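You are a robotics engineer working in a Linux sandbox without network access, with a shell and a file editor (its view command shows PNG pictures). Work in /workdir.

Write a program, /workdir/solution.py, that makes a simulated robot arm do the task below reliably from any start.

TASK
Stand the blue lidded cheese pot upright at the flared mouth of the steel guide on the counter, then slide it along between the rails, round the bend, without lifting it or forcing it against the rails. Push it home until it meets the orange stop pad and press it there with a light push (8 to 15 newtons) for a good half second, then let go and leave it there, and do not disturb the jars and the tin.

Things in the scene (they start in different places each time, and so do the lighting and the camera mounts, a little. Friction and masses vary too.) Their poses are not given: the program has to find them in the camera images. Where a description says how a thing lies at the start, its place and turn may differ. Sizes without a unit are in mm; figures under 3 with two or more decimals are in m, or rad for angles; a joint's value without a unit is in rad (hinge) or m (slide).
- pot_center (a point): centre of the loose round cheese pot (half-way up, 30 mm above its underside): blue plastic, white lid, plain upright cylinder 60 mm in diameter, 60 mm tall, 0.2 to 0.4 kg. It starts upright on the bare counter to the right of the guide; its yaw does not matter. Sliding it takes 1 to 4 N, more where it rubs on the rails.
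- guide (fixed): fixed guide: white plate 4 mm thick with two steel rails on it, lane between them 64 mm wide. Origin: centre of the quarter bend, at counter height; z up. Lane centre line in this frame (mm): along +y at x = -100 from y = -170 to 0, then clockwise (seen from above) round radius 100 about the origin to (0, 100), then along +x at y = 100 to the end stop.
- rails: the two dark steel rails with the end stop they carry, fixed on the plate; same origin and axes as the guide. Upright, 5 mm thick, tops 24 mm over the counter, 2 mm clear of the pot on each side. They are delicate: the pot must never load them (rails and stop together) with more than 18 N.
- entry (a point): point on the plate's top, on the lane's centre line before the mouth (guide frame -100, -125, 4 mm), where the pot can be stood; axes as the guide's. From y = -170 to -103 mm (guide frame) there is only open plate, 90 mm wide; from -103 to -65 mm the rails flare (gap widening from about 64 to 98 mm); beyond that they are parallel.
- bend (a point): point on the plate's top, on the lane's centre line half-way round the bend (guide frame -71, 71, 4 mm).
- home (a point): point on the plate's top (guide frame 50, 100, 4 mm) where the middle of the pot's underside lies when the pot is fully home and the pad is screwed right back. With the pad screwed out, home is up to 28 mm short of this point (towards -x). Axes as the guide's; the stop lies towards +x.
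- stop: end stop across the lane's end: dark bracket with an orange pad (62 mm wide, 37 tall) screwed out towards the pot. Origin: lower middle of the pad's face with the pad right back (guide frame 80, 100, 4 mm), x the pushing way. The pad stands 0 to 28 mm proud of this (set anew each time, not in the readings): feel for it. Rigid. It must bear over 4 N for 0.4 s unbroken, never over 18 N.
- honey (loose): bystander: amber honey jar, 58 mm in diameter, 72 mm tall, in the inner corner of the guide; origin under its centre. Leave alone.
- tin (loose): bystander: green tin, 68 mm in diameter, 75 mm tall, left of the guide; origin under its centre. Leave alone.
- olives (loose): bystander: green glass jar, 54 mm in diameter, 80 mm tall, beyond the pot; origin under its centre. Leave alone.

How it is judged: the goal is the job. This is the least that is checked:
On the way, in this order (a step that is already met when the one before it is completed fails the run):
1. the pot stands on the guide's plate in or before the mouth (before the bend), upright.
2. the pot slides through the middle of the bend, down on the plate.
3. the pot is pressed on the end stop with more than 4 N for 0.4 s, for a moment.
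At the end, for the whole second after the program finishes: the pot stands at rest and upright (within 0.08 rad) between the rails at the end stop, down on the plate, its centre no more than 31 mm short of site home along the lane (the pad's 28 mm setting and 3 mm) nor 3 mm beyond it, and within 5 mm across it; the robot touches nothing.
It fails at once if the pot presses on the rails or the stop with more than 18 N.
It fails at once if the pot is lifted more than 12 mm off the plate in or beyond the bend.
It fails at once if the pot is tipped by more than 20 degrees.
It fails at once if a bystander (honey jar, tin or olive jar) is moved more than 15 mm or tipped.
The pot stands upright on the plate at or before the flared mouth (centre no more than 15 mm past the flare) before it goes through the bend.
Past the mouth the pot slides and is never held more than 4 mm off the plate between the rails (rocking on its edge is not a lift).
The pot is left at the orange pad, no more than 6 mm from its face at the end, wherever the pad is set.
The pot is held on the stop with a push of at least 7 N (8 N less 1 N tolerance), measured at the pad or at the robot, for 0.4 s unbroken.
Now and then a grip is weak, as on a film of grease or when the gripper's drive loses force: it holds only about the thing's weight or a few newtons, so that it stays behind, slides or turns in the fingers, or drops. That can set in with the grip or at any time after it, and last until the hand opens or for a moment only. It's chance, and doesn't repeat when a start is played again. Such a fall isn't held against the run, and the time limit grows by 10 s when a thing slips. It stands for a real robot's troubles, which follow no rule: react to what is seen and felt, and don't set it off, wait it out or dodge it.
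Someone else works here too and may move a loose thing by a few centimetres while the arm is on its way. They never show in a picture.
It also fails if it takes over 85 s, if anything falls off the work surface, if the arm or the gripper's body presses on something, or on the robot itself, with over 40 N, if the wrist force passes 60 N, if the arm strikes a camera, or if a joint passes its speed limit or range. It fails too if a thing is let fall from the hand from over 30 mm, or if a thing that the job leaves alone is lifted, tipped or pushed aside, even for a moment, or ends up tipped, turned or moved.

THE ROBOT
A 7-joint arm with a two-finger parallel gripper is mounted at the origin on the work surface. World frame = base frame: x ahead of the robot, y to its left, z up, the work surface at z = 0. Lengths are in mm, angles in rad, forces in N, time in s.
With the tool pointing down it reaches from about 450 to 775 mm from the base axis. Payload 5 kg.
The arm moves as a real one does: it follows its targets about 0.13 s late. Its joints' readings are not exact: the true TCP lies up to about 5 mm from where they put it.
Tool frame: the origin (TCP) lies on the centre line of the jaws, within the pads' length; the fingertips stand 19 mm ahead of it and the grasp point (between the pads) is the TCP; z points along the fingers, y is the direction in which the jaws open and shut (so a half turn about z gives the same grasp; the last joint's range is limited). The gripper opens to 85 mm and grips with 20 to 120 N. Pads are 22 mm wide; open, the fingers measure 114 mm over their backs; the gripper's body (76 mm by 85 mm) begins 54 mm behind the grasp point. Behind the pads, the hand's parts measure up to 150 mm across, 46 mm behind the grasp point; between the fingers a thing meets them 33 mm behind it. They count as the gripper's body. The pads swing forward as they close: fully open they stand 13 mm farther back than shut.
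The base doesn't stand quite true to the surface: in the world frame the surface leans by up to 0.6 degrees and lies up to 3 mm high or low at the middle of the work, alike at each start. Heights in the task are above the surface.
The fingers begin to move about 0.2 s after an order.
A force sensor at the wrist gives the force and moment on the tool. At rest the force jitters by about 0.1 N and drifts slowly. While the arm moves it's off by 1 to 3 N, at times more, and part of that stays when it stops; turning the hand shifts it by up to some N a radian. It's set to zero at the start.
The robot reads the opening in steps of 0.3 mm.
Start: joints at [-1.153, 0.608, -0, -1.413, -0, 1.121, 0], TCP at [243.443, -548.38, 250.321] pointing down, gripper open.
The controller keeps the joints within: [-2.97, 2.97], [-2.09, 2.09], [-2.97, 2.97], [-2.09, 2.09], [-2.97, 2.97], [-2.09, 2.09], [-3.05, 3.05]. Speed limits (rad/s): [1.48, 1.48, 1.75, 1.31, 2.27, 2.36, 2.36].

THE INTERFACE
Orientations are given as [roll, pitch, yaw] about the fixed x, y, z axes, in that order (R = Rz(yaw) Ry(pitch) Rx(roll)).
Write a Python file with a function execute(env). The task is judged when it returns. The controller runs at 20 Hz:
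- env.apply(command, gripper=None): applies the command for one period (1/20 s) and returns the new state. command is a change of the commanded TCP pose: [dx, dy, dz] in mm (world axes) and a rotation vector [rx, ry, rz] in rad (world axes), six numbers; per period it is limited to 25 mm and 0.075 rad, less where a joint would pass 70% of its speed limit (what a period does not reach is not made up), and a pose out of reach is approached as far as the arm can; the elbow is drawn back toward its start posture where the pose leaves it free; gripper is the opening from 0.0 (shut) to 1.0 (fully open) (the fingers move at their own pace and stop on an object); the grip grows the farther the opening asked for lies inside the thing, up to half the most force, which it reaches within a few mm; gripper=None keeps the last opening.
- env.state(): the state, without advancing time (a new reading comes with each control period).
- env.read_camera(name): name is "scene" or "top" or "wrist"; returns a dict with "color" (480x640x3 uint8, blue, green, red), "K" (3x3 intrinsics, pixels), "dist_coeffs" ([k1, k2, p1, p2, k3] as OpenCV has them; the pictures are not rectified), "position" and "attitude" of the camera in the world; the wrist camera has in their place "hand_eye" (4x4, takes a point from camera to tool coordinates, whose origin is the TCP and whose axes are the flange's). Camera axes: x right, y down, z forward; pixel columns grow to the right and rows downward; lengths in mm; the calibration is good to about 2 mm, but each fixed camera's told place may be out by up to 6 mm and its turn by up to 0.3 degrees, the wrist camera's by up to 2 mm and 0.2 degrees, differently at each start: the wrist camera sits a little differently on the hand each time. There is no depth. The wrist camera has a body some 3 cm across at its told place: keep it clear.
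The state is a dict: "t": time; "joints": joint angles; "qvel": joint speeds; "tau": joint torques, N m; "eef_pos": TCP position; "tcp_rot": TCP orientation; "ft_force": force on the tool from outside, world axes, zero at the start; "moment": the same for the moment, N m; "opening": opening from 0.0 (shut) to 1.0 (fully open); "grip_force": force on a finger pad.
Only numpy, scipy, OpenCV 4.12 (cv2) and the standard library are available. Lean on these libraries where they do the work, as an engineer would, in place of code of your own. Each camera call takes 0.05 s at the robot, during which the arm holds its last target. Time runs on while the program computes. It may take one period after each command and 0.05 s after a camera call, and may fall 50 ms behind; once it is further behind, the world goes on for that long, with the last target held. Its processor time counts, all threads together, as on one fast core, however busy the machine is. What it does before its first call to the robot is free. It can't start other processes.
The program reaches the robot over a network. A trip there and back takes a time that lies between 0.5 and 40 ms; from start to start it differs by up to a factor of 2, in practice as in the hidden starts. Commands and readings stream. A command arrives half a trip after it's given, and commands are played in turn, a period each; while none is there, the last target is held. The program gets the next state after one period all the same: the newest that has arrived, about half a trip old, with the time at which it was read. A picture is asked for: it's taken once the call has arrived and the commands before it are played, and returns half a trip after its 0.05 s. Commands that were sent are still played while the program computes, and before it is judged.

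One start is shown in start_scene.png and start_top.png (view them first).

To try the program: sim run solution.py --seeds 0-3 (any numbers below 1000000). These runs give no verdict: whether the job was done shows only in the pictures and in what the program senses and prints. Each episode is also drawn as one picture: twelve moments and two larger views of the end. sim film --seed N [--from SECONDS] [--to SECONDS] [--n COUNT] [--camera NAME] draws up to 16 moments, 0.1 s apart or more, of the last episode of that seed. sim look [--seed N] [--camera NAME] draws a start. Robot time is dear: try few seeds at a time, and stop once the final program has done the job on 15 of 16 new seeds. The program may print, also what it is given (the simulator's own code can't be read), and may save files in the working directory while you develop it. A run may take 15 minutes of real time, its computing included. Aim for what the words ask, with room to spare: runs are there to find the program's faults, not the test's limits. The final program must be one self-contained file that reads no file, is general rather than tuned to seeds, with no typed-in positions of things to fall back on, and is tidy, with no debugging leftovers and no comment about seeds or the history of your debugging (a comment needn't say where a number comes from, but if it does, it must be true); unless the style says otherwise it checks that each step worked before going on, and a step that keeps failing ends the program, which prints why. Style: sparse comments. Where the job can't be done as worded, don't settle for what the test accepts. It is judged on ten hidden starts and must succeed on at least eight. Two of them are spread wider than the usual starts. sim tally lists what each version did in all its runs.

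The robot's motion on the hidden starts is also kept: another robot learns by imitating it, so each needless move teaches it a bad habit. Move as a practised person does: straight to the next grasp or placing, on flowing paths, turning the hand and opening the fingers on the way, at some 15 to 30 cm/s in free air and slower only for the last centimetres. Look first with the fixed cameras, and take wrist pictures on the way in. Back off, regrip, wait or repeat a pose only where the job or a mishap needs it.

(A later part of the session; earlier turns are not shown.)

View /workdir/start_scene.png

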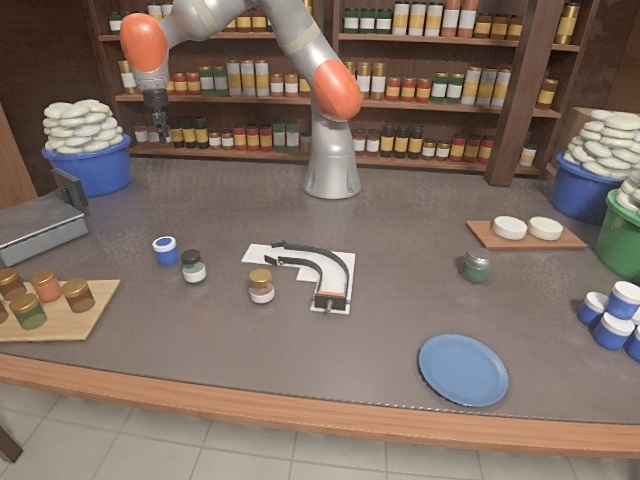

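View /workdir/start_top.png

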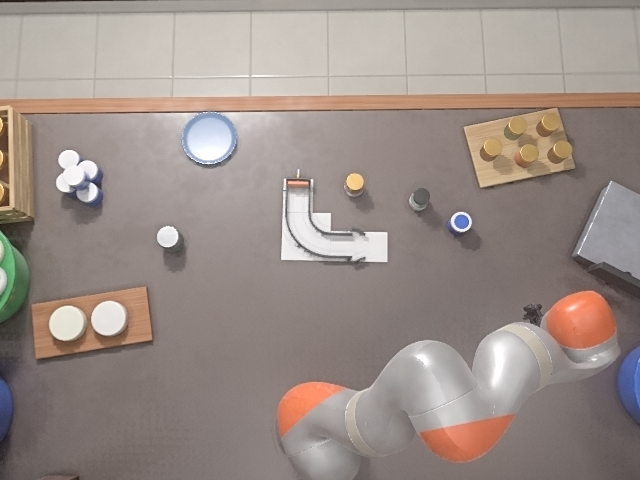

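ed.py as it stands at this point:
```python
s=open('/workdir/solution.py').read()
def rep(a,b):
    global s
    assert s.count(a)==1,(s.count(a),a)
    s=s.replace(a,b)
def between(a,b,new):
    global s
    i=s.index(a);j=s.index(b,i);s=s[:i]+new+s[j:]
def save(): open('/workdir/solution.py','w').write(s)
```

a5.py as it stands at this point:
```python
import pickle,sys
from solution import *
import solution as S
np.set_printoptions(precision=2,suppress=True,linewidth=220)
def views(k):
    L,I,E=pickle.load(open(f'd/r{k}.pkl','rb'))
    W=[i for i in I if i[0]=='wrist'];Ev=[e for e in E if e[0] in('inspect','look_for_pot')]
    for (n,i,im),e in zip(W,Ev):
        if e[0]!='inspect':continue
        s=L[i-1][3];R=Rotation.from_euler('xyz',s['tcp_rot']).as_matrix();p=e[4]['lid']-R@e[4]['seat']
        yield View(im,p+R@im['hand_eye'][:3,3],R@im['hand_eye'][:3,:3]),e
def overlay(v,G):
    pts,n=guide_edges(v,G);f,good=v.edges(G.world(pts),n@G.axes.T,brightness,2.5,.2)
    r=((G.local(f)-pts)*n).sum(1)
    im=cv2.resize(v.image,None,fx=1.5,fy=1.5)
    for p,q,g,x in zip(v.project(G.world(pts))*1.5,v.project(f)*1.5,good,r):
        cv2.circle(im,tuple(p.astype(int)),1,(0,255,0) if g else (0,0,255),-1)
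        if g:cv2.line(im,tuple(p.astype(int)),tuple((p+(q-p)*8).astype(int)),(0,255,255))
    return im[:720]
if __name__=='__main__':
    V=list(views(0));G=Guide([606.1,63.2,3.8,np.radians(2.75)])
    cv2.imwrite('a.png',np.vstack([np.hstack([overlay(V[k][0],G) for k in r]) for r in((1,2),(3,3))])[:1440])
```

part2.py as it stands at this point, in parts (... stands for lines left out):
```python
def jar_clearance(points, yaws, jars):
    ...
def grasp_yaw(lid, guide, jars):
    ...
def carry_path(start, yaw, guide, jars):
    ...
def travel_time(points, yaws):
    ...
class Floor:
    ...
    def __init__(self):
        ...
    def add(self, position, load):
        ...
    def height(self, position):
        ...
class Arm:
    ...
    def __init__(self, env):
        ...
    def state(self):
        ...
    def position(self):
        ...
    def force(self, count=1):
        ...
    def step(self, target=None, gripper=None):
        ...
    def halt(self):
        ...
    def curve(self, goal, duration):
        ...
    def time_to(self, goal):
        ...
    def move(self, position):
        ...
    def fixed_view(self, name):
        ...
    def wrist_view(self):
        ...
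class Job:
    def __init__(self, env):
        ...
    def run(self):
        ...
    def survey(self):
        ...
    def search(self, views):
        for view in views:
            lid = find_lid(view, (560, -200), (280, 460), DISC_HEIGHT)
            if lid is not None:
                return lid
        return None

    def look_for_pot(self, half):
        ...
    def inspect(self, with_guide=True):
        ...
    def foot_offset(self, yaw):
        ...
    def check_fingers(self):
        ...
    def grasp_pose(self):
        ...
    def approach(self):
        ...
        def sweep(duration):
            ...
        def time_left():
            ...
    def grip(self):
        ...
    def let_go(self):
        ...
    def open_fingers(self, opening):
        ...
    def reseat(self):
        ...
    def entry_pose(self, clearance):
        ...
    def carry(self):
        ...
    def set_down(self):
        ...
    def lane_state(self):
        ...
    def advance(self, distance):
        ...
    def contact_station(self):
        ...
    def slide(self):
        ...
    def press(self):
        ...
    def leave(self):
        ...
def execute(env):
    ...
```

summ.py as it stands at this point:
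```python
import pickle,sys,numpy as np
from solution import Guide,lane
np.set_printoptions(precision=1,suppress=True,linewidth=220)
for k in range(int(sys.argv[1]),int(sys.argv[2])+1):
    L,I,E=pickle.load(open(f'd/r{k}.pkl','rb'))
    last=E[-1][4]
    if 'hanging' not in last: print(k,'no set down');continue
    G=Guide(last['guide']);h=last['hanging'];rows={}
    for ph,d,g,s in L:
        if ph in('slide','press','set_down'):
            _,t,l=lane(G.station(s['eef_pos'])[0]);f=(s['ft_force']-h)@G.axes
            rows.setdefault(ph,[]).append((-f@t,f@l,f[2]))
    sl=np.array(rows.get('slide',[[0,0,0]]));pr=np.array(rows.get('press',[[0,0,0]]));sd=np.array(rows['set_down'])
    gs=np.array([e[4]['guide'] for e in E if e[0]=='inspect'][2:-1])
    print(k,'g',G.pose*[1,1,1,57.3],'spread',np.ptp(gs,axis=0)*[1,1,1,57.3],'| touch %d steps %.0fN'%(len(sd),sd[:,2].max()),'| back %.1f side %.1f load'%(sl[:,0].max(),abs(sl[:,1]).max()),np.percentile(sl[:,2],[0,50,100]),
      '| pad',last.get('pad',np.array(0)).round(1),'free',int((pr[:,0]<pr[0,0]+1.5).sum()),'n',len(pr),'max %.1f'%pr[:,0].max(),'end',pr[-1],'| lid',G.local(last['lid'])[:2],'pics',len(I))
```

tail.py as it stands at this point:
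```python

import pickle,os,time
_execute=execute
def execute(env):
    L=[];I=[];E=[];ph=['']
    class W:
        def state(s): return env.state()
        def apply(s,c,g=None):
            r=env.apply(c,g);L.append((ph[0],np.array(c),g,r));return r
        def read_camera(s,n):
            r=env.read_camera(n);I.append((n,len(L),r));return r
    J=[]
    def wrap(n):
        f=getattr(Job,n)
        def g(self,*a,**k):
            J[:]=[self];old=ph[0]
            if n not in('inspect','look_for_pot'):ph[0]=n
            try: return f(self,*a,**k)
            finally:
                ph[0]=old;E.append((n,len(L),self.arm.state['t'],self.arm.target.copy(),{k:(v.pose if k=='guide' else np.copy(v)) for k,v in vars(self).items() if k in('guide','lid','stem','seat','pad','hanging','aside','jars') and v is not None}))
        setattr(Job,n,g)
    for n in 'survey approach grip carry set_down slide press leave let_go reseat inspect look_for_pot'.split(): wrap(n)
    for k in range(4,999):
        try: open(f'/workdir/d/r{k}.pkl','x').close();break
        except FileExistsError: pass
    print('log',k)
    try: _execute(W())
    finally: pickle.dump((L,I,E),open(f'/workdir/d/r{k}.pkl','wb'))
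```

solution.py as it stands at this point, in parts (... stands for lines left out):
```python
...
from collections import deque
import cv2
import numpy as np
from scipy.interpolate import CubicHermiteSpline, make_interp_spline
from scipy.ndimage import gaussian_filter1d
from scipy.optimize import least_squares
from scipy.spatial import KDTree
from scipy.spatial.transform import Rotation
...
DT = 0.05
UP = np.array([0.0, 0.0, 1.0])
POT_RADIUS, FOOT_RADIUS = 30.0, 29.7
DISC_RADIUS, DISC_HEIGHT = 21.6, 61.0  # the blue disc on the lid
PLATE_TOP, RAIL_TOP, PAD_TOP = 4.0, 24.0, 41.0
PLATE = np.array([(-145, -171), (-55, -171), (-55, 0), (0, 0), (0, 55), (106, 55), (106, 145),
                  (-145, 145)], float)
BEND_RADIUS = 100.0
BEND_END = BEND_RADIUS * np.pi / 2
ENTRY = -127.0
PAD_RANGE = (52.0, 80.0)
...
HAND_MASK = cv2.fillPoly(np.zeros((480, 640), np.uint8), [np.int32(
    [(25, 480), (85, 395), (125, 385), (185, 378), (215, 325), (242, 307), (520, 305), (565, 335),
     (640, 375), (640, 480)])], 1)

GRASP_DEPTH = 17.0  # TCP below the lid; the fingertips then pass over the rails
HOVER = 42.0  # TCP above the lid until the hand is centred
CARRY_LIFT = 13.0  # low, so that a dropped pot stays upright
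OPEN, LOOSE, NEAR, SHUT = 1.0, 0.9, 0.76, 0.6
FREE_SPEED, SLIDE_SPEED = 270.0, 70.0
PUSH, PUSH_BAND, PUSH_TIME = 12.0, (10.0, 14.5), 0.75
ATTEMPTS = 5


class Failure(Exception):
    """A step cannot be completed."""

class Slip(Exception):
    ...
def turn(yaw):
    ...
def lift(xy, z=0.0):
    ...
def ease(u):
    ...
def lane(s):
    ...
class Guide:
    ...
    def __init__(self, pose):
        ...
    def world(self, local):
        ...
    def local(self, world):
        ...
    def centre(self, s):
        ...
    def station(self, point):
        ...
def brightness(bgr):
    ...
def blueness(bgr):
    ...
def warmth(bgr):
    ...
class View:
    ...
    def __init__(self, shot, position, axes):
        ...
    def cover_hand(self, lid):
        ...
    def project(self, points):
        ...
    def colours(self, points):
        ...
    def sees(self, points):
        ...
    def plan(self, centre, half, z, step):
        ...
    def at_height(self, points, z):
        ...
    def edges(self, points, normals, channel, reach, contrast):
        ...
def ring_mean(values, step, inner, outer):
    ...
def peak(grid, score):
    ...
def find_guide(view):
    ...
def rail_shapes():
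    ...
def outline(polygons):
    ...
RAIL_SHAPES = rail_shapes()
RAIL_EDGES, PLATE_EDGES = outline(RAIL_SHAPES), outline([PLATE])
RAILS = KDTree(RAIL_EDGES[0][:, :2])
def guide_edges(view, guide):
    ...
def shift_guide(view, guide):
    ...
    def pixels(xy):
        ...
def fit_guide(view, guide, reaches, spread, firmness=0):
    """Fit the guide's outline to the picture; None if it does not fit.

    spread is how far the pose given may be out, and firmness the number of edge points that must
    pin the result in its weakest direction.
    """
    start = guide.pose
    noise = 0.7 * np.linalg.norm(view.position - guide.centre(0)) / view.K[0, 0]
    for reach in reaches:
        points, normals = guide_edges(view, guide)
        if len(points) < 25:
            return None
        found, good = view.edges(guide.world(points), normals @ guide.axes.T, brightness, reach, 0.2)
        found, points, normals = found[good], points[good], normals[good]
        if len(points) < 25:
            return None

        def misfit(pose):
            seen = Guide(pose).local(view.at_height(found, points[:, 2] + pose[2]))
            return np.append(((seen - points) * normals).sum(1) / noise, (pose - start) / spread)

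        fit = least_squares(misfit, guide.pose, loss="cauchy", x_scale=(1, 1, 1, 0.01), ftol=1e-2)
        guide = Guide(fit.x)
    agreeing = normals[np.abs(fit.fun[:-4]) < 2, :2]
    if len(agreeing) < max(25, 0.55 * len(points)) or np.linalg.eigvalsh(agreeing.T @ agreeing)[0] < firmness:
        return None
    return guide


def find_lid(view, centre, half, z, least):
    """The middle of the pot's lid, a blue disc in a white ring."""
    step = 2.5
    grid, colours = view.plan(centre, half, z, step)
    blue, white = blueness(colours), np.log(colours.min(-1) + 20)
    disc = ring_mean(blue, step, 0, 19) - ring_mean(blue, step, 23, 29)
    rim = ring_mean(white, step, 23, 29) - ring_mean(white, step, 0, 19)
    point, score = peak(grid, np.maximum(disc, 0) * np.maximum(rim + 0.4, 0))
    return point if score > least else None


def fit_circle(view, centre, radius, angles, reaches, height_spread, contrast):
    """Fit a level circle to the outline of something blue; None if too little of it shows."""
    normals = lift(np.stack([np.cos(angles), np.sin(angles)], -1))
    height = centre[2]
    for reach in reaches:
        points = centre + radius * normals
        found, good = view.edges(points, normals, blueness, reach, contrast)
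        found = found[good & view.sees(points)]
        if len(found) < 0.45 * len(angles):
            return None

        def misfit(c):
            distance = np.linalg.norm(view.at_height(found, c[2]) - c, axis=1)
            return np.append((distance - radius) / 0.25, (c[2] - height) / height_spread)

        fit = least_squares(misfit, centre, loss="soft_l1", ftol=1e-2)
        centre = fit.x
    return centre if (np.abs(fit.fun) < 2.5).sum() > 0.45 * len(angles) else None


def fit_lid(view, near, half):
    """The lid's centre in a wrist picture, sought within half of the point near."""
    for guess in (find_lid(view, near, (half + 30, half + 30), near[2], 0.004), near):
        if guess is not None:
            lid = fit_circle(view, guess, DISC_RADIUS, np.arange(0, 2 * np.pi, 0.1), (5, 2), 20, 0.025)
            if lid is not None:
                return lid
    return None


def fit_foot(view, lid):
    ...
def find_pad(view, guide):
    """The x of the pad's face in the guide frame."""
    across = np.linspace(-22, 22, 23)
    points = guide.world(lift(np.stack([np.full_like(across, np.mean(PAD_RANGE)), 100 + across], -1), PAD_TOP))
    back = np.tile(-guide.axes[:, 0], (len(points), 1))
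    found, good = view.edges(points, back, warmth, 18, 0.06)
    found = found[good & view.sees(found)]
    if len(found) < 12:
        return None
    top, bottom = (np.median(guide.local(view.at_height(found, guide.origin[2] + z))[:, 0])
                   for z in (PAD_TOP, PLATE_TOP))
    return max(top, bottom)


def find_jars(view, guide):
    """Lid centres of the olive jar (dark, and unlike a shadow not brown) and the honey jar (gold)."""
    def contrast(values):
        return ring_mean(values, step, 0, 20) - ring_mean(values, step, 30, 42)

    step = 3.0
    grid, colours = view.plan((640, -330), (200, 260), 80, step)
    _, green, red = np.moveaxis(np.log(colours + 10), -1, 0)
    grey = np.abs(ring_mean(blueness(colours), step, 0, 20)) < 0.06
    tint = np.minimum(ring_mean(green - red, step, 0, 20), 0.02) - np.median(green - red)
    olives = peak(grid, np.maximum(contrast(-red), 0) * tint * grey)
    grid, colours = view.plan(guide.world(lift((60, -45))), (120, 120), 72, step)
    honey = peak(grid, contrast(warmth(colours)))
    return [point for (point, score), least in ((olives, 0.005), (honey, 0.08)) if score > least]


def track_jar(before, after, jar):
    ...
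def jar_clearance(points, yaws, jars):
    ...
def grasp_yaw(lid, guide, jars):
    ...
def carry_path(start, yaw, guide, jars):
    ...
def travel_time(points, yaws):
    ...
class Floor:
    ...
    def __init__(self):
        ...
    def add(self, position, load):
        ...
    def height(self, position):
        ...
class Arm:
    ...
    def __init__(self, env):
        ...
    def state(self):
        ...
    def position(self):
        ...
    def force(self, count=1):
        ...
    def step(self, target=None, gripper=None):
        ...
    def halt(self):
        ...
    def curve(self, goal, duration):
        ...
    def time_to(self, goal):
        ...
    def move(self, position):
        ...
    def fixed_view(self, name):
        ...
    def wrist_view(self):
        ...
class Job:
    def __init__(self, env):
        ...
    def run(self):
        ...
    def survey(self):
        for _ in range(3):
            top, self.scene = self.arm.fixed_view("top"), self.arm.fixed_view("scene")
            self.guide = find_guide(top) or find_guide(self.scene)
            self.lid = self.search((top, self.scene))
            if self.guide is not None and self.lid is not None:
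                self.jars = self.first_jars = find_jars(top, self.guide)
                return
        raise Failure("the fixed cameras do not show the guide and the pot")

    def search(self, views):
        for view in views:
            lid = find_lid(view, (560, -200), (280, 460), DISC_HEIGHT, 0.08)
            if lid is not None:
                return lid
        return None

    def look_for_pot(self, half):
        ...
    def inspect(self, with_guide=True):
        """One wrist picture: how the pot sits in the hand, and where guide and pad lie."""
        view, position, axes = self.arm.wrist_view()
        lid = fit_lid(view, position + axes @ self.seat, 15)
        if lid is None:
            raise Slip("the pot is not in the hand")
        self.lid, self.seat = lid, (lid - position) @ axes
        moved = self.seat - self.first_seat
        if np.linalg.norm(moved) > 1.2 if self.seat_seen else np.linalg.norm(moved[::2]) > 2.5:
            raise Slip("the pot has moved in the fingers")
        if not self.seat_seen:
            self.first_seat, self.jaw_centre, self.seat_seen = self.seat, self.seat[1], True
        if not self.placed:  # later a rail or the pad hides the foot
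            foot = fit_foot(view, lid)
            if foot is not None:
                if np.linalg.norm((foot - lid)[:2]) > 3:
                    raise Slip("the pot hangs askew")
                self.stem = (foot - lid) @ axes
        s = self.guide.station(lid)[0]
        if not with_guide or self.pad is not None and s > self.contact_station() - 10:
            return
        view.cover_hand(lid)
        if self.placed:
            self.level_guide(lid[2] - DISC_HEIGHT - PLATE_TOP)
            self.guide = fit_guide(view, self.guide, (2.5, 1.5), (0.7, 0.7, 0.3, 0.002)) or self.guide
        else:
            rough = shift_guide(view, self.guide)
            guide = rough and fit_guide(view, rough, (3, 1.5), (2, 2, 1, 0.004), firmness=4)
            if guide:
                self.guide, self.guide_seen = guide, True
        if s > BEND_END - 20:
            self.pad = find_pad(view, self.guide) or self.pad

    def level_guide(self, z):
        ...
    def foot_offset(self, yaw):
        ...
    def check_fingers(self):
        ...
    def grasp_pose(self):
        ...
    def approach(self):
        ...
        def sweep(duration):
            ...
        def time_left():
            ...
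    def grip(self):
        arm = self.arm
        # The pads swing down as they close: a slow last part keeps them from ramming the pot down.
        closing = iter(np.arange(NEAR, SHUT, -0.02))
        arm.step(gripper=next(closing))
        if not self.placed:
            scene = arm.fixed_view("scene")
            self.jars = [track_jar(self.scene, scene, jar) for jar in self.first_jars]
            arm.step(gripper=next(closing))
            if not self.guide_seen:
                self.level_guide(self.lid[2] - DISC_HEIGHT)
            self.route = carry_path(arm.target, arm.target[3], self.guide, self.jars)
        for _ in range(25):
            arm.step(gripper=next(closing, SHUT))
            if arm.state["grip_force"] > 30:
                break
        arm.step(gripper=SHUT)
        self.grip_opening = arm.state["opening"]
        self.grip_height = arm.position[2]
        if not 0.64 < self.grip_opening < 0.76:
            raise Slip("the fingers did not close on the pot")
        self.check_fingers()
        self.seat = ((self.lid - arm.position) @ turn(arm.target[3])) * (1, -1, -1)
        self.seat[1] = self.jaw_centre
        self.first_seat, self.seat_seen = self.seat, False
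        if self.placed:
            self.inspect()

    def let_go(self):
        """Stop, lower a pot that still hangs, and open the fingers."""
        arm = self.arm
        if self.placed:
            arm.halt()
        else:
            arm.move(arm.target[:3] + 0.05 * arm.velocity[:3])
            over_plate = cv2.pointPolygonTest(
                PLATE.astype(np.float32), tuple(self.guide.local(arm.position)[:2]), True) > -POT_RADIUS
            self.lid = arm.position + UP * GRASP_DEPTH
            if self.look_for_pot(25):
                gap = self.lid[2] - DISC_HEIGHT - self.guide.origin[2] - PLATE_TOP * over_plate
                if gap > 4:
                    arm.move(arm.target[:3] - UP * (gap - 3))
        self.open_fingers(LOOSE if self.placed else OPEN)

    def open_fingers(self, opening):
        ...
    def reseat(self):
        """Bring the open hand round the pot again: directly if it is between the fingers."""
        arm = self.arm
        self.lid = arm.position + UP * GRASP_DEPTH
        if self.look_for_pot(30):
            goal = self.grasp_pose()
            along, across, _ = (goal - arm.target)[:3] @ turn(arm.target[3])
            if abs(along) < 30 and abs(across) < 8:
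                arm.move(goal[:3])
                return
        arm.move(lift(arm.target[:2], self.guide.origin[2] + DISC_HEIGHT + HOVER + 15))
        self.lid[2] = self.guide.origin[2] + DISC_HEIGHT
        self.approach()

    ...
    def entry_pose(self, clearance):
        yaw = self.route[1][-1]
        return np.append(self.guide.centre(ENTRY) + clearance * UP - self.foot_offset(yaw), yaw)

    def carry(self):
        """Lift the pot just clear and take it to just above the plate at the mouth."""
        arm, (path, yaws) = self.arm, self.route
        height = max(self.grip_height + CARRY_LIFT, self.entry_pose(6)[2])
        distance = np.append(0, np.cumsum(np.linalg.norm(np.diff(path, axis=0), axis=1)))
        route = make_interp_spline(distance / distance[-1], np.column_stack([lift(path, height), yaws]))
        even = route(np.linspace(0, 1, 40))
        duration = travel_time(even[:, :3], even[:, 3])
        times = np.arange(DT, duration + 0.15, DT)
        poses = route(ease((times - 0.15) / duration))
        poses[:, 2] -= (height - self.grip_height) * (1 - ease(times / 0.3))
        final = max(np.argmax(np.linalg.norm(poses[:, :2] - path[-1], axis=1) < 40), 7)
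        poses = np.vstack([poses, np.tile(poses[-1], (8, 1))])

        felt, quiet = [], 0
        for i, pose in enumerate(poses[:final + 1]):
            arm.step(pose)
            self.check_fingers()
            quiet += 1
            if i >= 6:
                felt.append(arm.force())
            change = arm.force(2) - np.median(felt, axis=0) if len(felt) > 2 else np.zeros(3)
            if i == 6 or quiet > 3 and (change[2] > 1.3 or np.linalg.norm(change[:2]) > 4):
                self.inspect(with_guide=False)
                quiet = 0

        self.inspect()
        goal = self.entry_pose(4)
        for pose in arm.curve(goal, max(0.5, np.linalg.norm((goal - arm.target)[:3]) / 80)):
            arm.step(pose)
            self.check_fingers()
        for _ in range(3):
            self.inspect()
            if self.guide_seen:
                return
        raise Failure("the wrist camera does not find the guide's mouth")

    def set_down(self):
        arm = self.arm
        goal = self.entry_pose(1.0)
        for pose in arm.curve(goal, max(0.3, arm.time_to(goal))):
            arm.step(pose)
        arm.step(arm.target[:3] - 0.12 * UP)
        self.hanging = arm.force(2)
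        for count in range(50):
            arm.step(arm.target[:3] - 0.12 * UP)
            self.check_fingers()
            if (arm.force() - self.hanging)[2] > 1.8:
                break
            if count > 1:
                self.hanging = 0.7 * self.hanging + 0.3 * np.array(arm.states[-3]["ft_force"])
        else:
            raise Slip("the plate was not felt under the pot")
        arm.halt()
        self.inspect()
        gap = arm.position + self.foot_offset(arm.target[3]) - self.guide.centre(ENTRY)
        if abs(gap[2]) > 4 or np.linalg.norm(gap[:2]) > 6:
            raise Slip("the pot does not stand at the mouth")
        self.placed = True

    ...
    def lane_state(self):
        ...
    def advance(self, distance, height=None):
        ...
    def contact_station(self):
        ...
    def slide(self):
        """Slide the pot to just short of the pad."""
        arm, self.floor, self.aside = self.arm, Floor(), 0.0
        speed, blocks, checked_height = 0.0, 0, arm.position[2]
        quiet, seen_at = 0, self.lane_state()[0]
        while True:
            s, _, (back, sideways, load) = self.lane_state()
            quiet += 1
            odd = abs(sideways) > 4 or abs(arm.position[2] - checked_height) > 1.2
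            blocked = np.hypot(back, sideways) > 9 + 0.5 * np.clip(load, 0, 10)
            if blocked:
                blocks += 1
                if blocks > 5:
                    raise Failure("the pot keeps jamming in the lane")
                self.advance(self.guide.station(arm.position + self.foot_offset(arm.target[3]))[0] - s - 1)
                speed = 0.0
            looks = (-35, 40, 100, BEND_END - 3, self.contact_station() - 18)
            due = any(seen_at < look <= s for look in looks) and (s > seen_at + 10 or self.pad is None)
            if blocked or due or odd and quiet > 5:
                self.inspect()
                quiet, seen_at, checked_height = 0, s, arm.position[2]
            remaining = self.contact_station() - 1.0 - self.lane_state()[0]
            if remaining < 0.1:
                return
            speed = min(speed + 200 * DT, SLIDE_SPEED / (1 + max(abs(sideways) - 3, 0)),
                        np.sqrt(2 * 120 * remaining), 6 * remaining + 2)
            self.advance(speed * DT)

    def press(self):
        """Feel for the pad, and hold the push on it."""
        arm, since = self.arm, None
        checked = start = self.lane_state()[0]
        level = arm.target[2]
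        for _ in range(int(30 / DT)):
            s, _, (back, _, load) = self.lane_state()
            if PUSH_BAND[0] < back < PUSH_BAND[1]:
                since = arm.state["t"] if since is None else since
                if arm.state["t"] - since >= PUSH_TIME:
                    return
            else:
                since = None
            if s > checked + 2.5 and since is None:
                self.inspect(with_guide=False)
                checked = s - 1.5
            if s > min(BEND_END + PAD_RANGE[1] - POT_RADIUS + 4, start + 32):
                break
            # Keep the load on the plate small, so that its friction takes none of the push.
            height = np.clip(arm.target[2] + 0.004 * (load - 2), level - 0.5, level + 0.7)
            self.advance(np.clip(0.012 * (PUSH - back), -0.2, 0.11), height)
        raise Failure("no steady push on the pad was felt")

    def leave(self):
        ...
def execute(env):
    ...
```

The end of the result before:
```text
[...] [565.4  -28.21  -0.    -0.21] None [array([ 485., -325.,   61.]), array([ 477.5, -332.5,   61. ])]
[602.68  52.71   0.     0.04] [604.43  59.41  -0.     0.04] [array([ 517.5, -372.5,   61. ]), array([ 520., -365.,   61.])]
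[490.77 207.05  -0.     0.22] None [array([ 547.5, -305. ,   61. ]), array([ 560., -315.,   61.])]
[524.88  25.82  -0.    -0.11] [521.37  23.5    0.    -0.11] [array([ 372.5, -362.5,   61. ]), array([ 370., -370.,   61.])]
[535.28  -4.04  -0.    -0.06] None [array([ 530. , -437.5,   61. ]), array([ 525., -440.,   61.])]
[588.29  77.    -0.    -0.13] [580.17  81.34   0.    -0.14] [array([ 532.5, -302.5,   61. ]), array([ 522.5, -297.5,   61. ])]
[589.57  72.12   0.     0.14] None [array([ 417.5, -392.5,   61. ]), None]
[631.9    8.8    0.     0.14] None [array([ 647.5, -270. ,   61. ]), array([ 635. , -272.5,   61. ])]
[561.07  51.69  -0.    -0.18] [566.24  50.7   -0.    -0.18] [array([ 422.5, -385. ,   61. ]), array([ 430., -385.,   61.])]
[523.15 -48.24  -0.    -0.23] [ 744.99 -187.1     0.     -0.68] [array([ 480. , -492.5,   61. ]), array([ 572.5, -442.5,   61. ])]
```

```bash
cd /workdir; python3 - <<'E'
from ed import *
between('def find_lid','def fit_circle','''def find_lid(view, centre, half, z, glare=False):
    """The middle of the pot's lid: a blue disc, darker than its white ring unless in glare."""
    step = 2.5
    grid, colours = view.plan(centre, half, z, step)
    blue, white = blueness(colours), np.log(colours.min(-1) + 20)
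    disc = ring_mean(blue, step, 0, 19) - np.maximum(ring_mean(blue, step, 23, 29), -0.05 * glare)
    rim = ring_mean(white, step, 23, 29) - ring_mean(white, step, 0, 19)
    point, score = peak(grid, np.maximum(disc, 0) * np.maximum(rim + 0.4 * glare, 0))
    return point if score > (0.004 if glare else 0.02) else None


''')
rep('(280, 460), DISC_HEIGHT, 0.08)','(280, 460), DISC_HEIGHT)')
between('    for guess in (find_lid','        if guess is not None','''    guesses = [find_lid(view, near, (half + 30, half + 30), near[2], glare) for glare in (False, True)]
    for guess in (*guesses, near):
''')
rep('find_guide(top) or find_guide(self.scene)','find_guide(top)')
rep('''        yaw = self.route[1][-1]
        return np.append(self.guide.centre(ENTRY) +''','''        """The hand's pose with the pot over the mouth; short of it until the wrist camera has seen it."""
        yaw, s = self.route[1][-1], ENTRY if self.guide_seen else ENTRY - 22
        return np.append(self.guide.centre(s) +''')
between('        final = max(','        felt, quiet','''        final = max(np.argmax(np.linalg.norm(poses[:, :2] - path[-1], axis=1) < 70), 7)

''')
between('''        self.inspect()
        goal = self.entry_pose(4)''','''        for _ in range(3):
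            self.inspect()''','''        self.inspect()
        rest = np.vstack([poses[final + 1:]] + [poses[-1]] * (final + 10 - len(poses)))
        blend = ease(np.arange(1, len(rest) + 1) / len(rest))[:, None]
        for pose in rest + blend * (self.entry_pose(3) - poses[-1]):
            arm.step(pose)
            self.check_fingers()
''')
rep('goal = self.entry_pose(1.0)','goal = self.entry_pose(0.8)')
between('            self.lid = arm.position + UP * GRASP_DEPTH\n            if self.look_for_pot(25)','        self.open_fingers(LOOSE if','''            self.lid = arm.position + UP * GRASP_DEPTH
            self.look_for_pot(25)
            gap = self.lid[2] - DISC_HEIGHT - self.guide.origin[2] - PLATE_TOP * over_plate
            if gap > 4:
                arm.move(arm.target[:3] - UP * (gap - 3))
''')
between('            odd = abs(sideways)','            looks = (','''            odd = abs(arm.position[2] - checked_height) > 1.2
            blocked = quiet > 1 and (abs(sideways) > 4.5 or back > 7 + 0.3 * np.clip(load, 0, 10))
            if blocked:
                blocks += 1
                if blocks > 8:
                    raise Failure("the pot keeps jamming in the lane")
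                push = lift((arm.force() - self.hanging)[:2])
                arm.step(arm.position + 0.8 * push / np.linalg.norm(push))
                self.aside += 0.05 * sideways
                speed = 0.0
''')
save()
E
sh go.sh 1-2; sh go.sh 4-6; python3 summ.py 4 8
```

```text
seed 1: ran (17.34 s)
  peaks (forces smoothed over 0.04 s; joint_speed as a share of its limit): {'wrist_N': 12.69, 'joint_speed': 0.43}
  printed:
    log 5
    The pot is home.
seed 2: ran (15.92 s)
  peaks (forces smoothed over 0.04 s; joint_speed as a share of its limit): {'wrist_N': 11.6, 'joint_speed': 0.42}; upsets: ['pot was moved 19 mm at 1.0 s']
  printed:
    log 4
    The pot is home.
seed 1 drawn, picture: /workdir/pics/film_25_1.png
seed 2 drawn, picture: /workdir/pics/film_25_2.png
2 run
seed 4: ran (15.61 s)
  peaks (forces smoothed over 0.04 s; joint_speed as a share of its limit): {'wrist_N': 14.35, 'joint_speed': 0.43}
  printed:
    log 7
    The pot is home.
seed 5: ran (15.83 s)
  peaks (forces smoothed over 0.04 s; joint_speed as a share of its limit): {'wrist_N': 17.98, 'joint_speed': 0.4}
  printed:
    log 6
    The pot is home.
seed 6: ran (16.35 s)
  peaks (forces smoothed over 0.04 s; joint_speed as a share of its limit): {'wrist_N': 11.27, 'joint_speed': 0.58}
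  printed:
    log 8
    The pot is home.
seed 4 drawn, picture: /workdir/pics/film_28_4.png
seed 5 drawn, picture: /workdir/pics/film_28_5.png
seed 6 drawn, picture: /workdir/pics/film_28_6.png
3 run
4 g [594.7  -6.7   4.9 -11.5] spread [0.5 1.1 2.8 0.4] | touch 14 steps 12N | back 3.5 side 1.2 load [3.4 4.9 8.2] | pad 62.5 free 2 n 32 max 11.2 end [11.2 -0.   4.2] | lid [30.7 99.8] pics 15
5 g [493.7 202.1   2.2  13.4] spread [0.4 0.7 0.9 0.6] | touch 13 steps 13N | back 3.4 side 1.3 load [1.5 5.1 8.8] | pad 71.9 free 11 n 42 max 11.1 end [11.1  0.6  3.6] | lid [ 41.3 100. ] pics 15
6 g [527.9  29.5   3.   -5.9] spread [1.1 0.8 2.7 0.4] | touch 15 steps 12N | back 3.9 side 1.1 load [2.8 5.2 9.7] | pad 79.4 free 6 n 36 max 11.2 end [11.1  0.9  3.7] | lid [47.8 99.7] pics 15
7 g [573.8 -27.5   3.2 -11.6] spread [1.  1.5 2.3 0.4] | touch 10 steps 18N | back 4.0 side 1.7 load [3.4 6.  9.2] | pad 62.6 free 3 n 33 max 11.2 end [11.   1.7  3.8] | lid [31.1 99.8] pics 15
8 g [536.6   0.6   5.   -3.2] spread [0.4 0.9 1.2 0.4] | touch 13 steps 13N | back 3.4 side 1.0 load [2.5 4.6 8.4] | pad 52.2 free 11 n 44 max 11.3 end [11.3 -0.3  3.6] | lid [21.3 99.8] pics 15
```

```bash
cd /workdir; python3 - <<'E'
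from ed import *
rep('''            return np.append(((seen - points) * normals).sum(1) / noise, (pose - start) / spread)

        fit = least_squares(misfit, guide.pose, loss="cauchy", x_scale=(1, 1, 1, 0.01), ftol=1e-2)''',
'''            # The prior is spread over many small residuals so that the robust loss cannot discard it.
            return np.append(((seen - points) * normals).sum(1) / noise, np.tile((pose - start) / spread / 10, 100))

        fit = least_squares(misfit, guide.pose, loss="cauchy", x_scale=(1, 1, 1, 0.01), ftol=1e-2)''')
rep('fit.fun[:-4]','fit.fun[:len(points)]')
save()
E
cat > a10.py <<'E'
from a5 import *
ims=[]
for k in range(int(sys.argv[1]),int(sys.argv[2])+1):
    L,I,E=pickle.load(open(f'd/r{k}.pkl','rb'));V=list(views(k))
    pr=[l[3] for l in L if l[0]=='press'];h=E[-1][4]['hanging'];G=Guide(V[3][1][4]['guide'])
    f=np.array([-(s['ft_force']-h)@G.axes[:,0] for s in pr]);i=np.argmax(f>5)
    print(k,'bias after release',L[-1][3]['ft_force'][:2]-h[:2])
    for v,e in V[4:]:
        lid=e[4]['lid'];v.cover_hand(lid);G=Guide([*G.origin[:2],lid[2]-65,G.yaw])
        g=fit_guide(v,G,(2.5,1.5),(.7,.7,.1,.002));G=g or G
        R=Rotation.from_euler('xyz',pr[i]['tcp_rot']).as_matrix()
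        c=G.local(pr[i]['eef_pos']+R@(e[4]['seat']+e[4]['stem']))[0]+30
        print('  ',G.local(lid),g and g.pose*[1,1,1,57.3],e[4]['guide'][:3],'pad',G.local(lid)[0]>-20 and find_pad(v,G),'contact',round(c,2))
        if G.local(lid)[0]>-20 and len(ims)<6: ims.append(overlay(v,G))
cv2.imwrite('a.png',np.vstack([np.hstack(ims[i:i+2]) for i in(0,2,4)]))
E
python3 a10.py 4 8
```

View /workdir/a.png

```text
4 bias after release [-0.44 -0.23]
   [-99.43 -39.8   64.94] [593.69  -5.9    2.6  -11.43] [593.73  -6.02   2.79] pad False contact 62.77
   [-93.98  33.04  64.51] [593.73  -5.74   3.21 -11.29] [593.81  -5.96   3.9 ] pad False contact 63.04
   [-59.82  80.33  64.77] [593.74  -6.11   3.58 -11.57] [593.76  -6.12   3.77] pad False contact 62.49
   [ -8.52 100.27  64.91] [593.93  -6.45   4.27 -11.61] [594.17  -6.53   4.92] pad 62.56624798444995 contact 62.16
   [  9.08 100.62  64.98] [594.52  -6.63   4.49 -11.56] [594.74  -6.74   4.92] pad 62.69833848761852 contact 61.62
5 bias after release [-0.45 -0.36]
   [-99.48 -40.63  64.95] [494.11 202.59   1.86  13.23] [494.19 202.49   2.05] pad False contact 70.98
   [-93.83  32.59  64.7 ] [493.92 202.75   2.    13.57] [494.04 202.72   2.52] pad False contact 71.76
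   [-60.05  80.05  64.91] [494.45 203.06   2.18  13.38] [494.46 203.05   2.26] pad False contact 70.87
   [ -8.94 100.5   65.05] [494.26 202.41   2.69  13.28] [494.12 202.42   2.33] pad 73.2100188194161 contact 71.04
   [ 19.91 100.85  65.05] [493.49 202.     3.11  13.29] [493.75 202.1    2.15] pad 72.159454720288 contact 71.89
6 bias after release [-0.11  0.48]
   [-99.81 -40.32  64.92] [528.56  30.     0.84  -5.87] [528.64  29.88   1.07] pad False contact 78.1
   [-94.12  33.03  64.47] [528.31  29.79   1.33  -5.67] [528.45  29.65   2.1 ] pad False contact 78.69
   [-59.83  80.1   64.69] [528.2   29.67   1.64  -5.93] [528.26  29.67   1.94] pad False contact 78.36
   [-8.47 99.98 64.96] [528.89  29.55   2.2   -5.96] [529.31  29.34   3.3 ] pad 82.13503810340741 contact 77.62
   [ 27.61 100.34  64.98] [527.89  29.49   2.82  -5.92] [527.89  29.46   2.96] pad 79.34908660351721 contact 78.69
7 bias after release [0.01 0.25]
   [-99.62 -40.25  65.08] [572.99 -25.86   1.55 -11.6 ] [572.96 -25.75   1.36] pad False contact 62.78
   [-94.    32.96  64.73] [573.13 -25.88   1.95 -11.33] [573.18 -25.94   2.28] pad False contact 63.08
   [-59.76  80.27  64.99] [572.92 -26.55   2.19 -11.48] [572.91 -26.56   2.19] pad False contact 62.86
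   [ -8.4  100.2   65.01] [573.66 -27.25   2.92 -11.54] [573.67 -27.25   2.94] pad 62.803842663554654 contact 61.85
   [  8.96 100.55  65.  ] [573.84 -27.47   3.21 -11.56] [573.83 -27.47   3.21] pad 62.634182610616676 contact 61.59
8 bias after release [-0.37 -0.22]
   [-99.96 -41.07  64.96] [536.4    1.16   3.59  -3.2 ] [536.42   1.14   3.67] pad False contact 52.22
   [-94.21  32.11  64.65] [536.51   1.76   3.97  -2.96] [536.61   1.65   4.47] pad False contact 52.6
   [-60.56  79.81  64.94] [536.37   1.09   4.28  -3.12] [536.36   1.07   4.31] pad False contact 52.48
   [ -9.3  100.07  65.02] [536.59   0.68   4.95  -3.15] [536.36   0.79   4.33] pad 52.394344017395625 contact 52.17
   [  5.11 100.57  65.  ] [536.71   0.58   5.21  -3.16] [536.6    0.65   4.99] pad 52.16243955034312 contact 52.05
```

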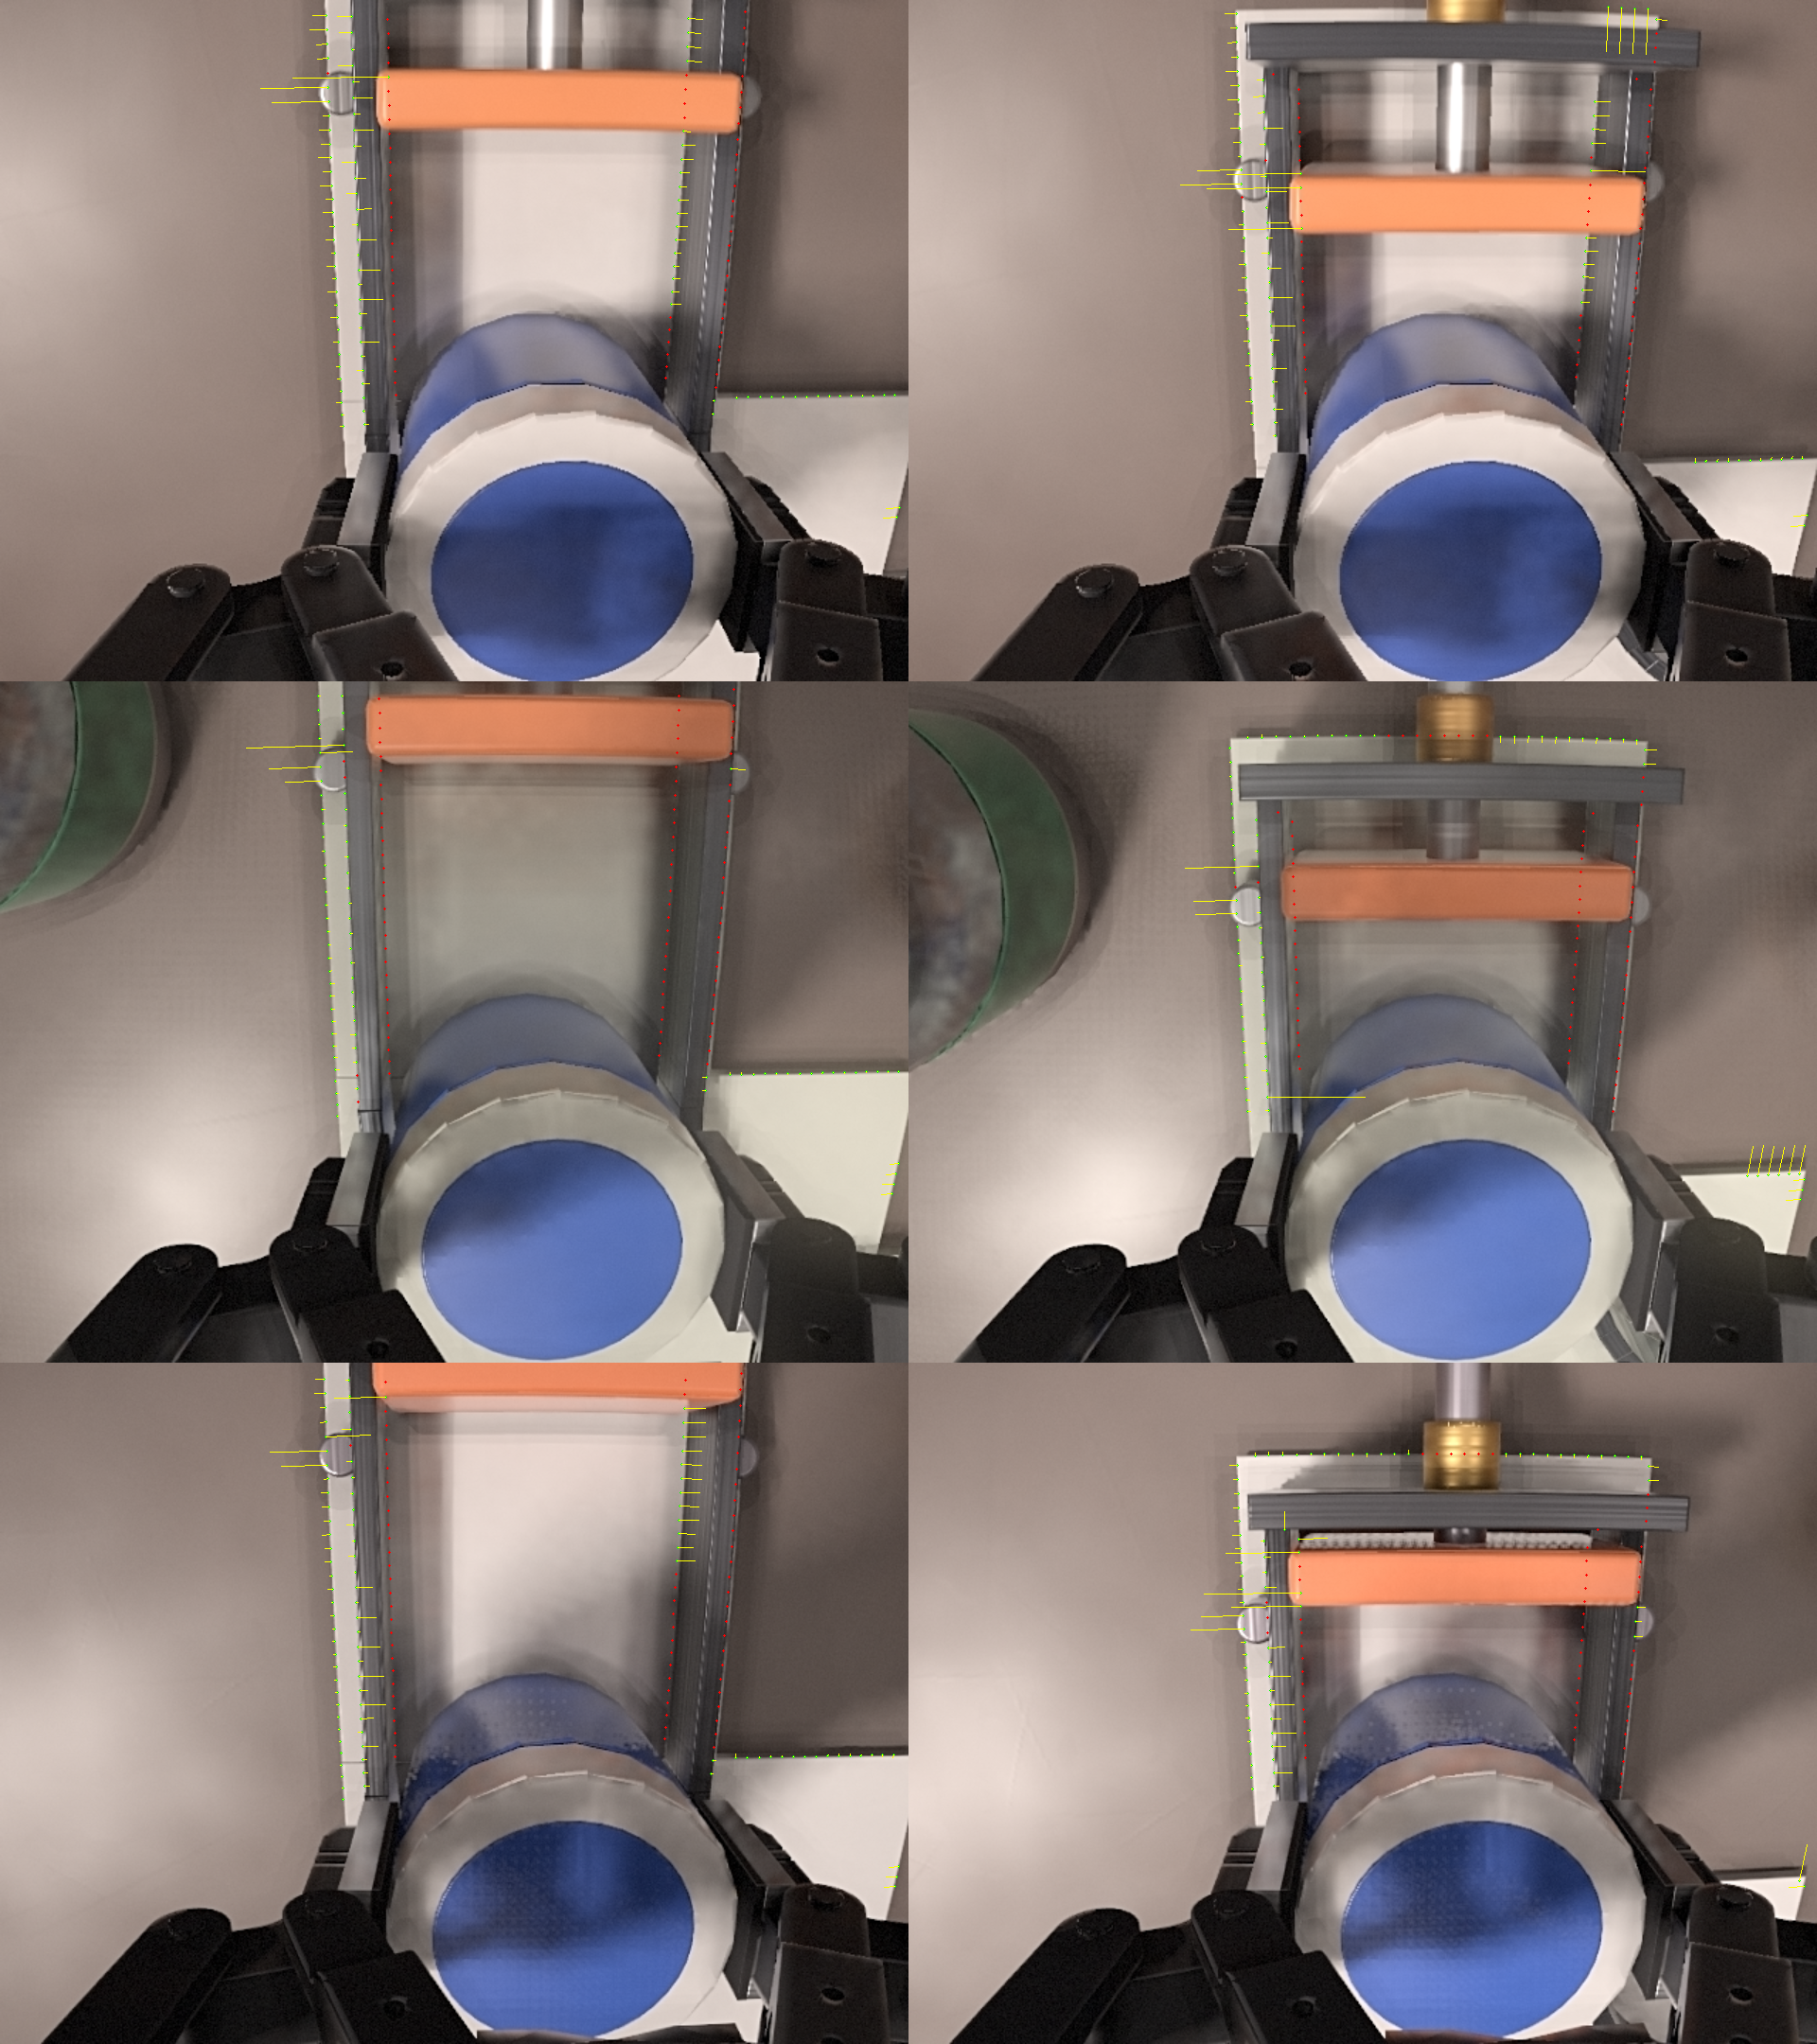

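```bash
cd /workdir; python3 - <<'E'
from ed import *
rep('''"""The x of the pad's face in the guide frame."""''','''"""The x of the pad's face in the guide frame, from the near edge of its top."""''')
between('    top, bottom = (np.median','def find_jars','''    return min(np.median(guide.local(found)[:, 0]), PAD_RANGE[1] + 1)


''')
rep('self.contact_station() - 1.0 -','self.contact_station() - 2.0 -')
rep('(0.7, 0.7, 0.3, 0.002)','(0.7, 0.7, 0.15, 0.002)')
rep('goal = self.entry_pose(0.8)','goal = self.entry_pose(1.0)')
rep('12.0, (10.0, 14.5), 0.75','12.5, (10.5, 14.5), 0.75')
rep('0.004 * (load - 2)','0.005 * (load - 1.5)')
rep('np.clip(0.012 * (PUSH - back), -0.2, 0.11)','np.clip(0.014 * (PUSH - back), -0.2, 0.13)')
rep('s > checked + 2.5 and','s > checked + 3.5 and')
rep('checked = s - 1.5','checked = s - 2.5')
save()
s=open('tail.py').read()
s=s.replace("r=env.apply(c,g);L.append","""
            if g is not None: s.g=g
            if MODE and not s.done and not s.weak and J and ph[0]==MODE[0] and sum(l[0]==MODE[0] for l in L)>=MODE[1]:
                s.weak=True;s.o=0.705;print('weak at',L[-1][3]['t'])
            if s.weak and s.g>0.8: s.weak=False;s.done=True
            if s.weak and s.g<0.71:
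                s.o+=np.clip(0.0003*(s.gf-MODE[2]),-0.001,0.0005) if s.n>5 else 0;s.n+=1;g=s.o
            r=env.apply(c,g);s.gf=r['grip_force']
            if s.weak and s.n>2: r=dict(r,true_gf=s.gf,grip_force=65. if r['opening']>.65 else 0.)
            L.append""").replace("    class W:\n","    class W:\n        g=1.;weak=done=False;n=0;gf=0\n").replace("def state(s): return env.state()","def state(s):\n            r=env.state();return dict(r,grip_force=65.) if s.weak and r['opening']>.65 else r").replace("            \n            if g is","            if g is")
open('tail.py','w').write(s)
E
cat > go.sh <<'E'
(cat solution.py; echo "MODE=${2:-None}"; cat tail.py) > dev.py; sim run dev.py --seeds $1 | grep -v "drawn\|printed\|^[0-9]* run"
E
sh go.sh 8 "('grip',1,1.5)"; sh go.sh 9 "('carry',12,1.5)";  sh go.sh 10 "('slide',40,1.5)"; sh go.sh 11 "('slide',85,4)"; python3 summ.py 9 12; ls -t pics | head -4
```

```text
seed 8: ran (17.79 s)
  peaks (forces smoothed over 0.04 s; joint_speed as a share of its limit): {'wrist_N': 16.5, 'joint_speed': 0.36}; upsets: ['pot was moved 16 mm at 1.2 s']
    log 9
    weak at 2.875
    Gripping again: the pot is not in the hand.
    The pot is home.
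seed 9: stopped at 5.69 s: the force at the wrist passed 60 N (5.69 s)
  peaks (forces smoothed over 0.04 s; joint_speed as a share of its limit): {'wrist_N': 65.29, 'joint_speed': 0.47}; upsets: ['pot was moved 22 mm at 2.2 s']
    log 10
    weak at 5.2583
    Gripping again: the pot has moved in the fingers.
seed 10: ran (18.45 s)
  peaks (forces smoothed over 0.04 s; joint_speed as a share of its limit): {'wrist_N': 19.49, 'joint_speed': 0.37}
    log 11
    weak at 8.7
    Gripping again: the pot has moved in the fingers.
    The pot is home.
seed 11: ran (20.9 s)
  peaks (forces smoothed over 0.04 s; joint_speed as a share of its limit): {'wrist_N': 21.93, 'joint_speed': 0.6}
    log 12
    Gripping again: the pot has moved in the fingers.
    weak at 13.1083
    Gripping again: the pot has moved in the fingers.
    The pot is home.
9 g [592.2  81.2   4.7   8.5] spread [1.1 1.  1.8 0.5] | touch 9 steps 18N | back 2.4 side 1.8 load [0.3 4.2 7.4] | pad 55.6 free 14 n 43 max 11.9 end [11.9  0.3  3.2] | lid [ 24.2 100.1] pics 19
10 no set down
11 g [567.1  50.5   3.4  -9.7] spread [0.9 0.9 1.7 0.3] | touch 20 steps 12N | back 3.9 side 3.9 load [ 0.   5.5 22.5] | pad 66.5 free 19 n 44 max 11.6 end [11.6  0.3  3.3] | lid [ 35.6 100.1] pics 19
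12 g [532.9 -47.2   3.7 -13.1] spread [1.9 2.  2.8 0.4] | touch 11 steps 25N | back 4.9 side 2.8 load [-0.2  5.1 17.7] | pad 76.3 free 14 n 48 max 12.0 end [11.8  0.2  2.7] | lid [ 45.  100.1] pics 22
film_32_11.png
film_31_10.png
film_30_9.png
film_29_8.png
```

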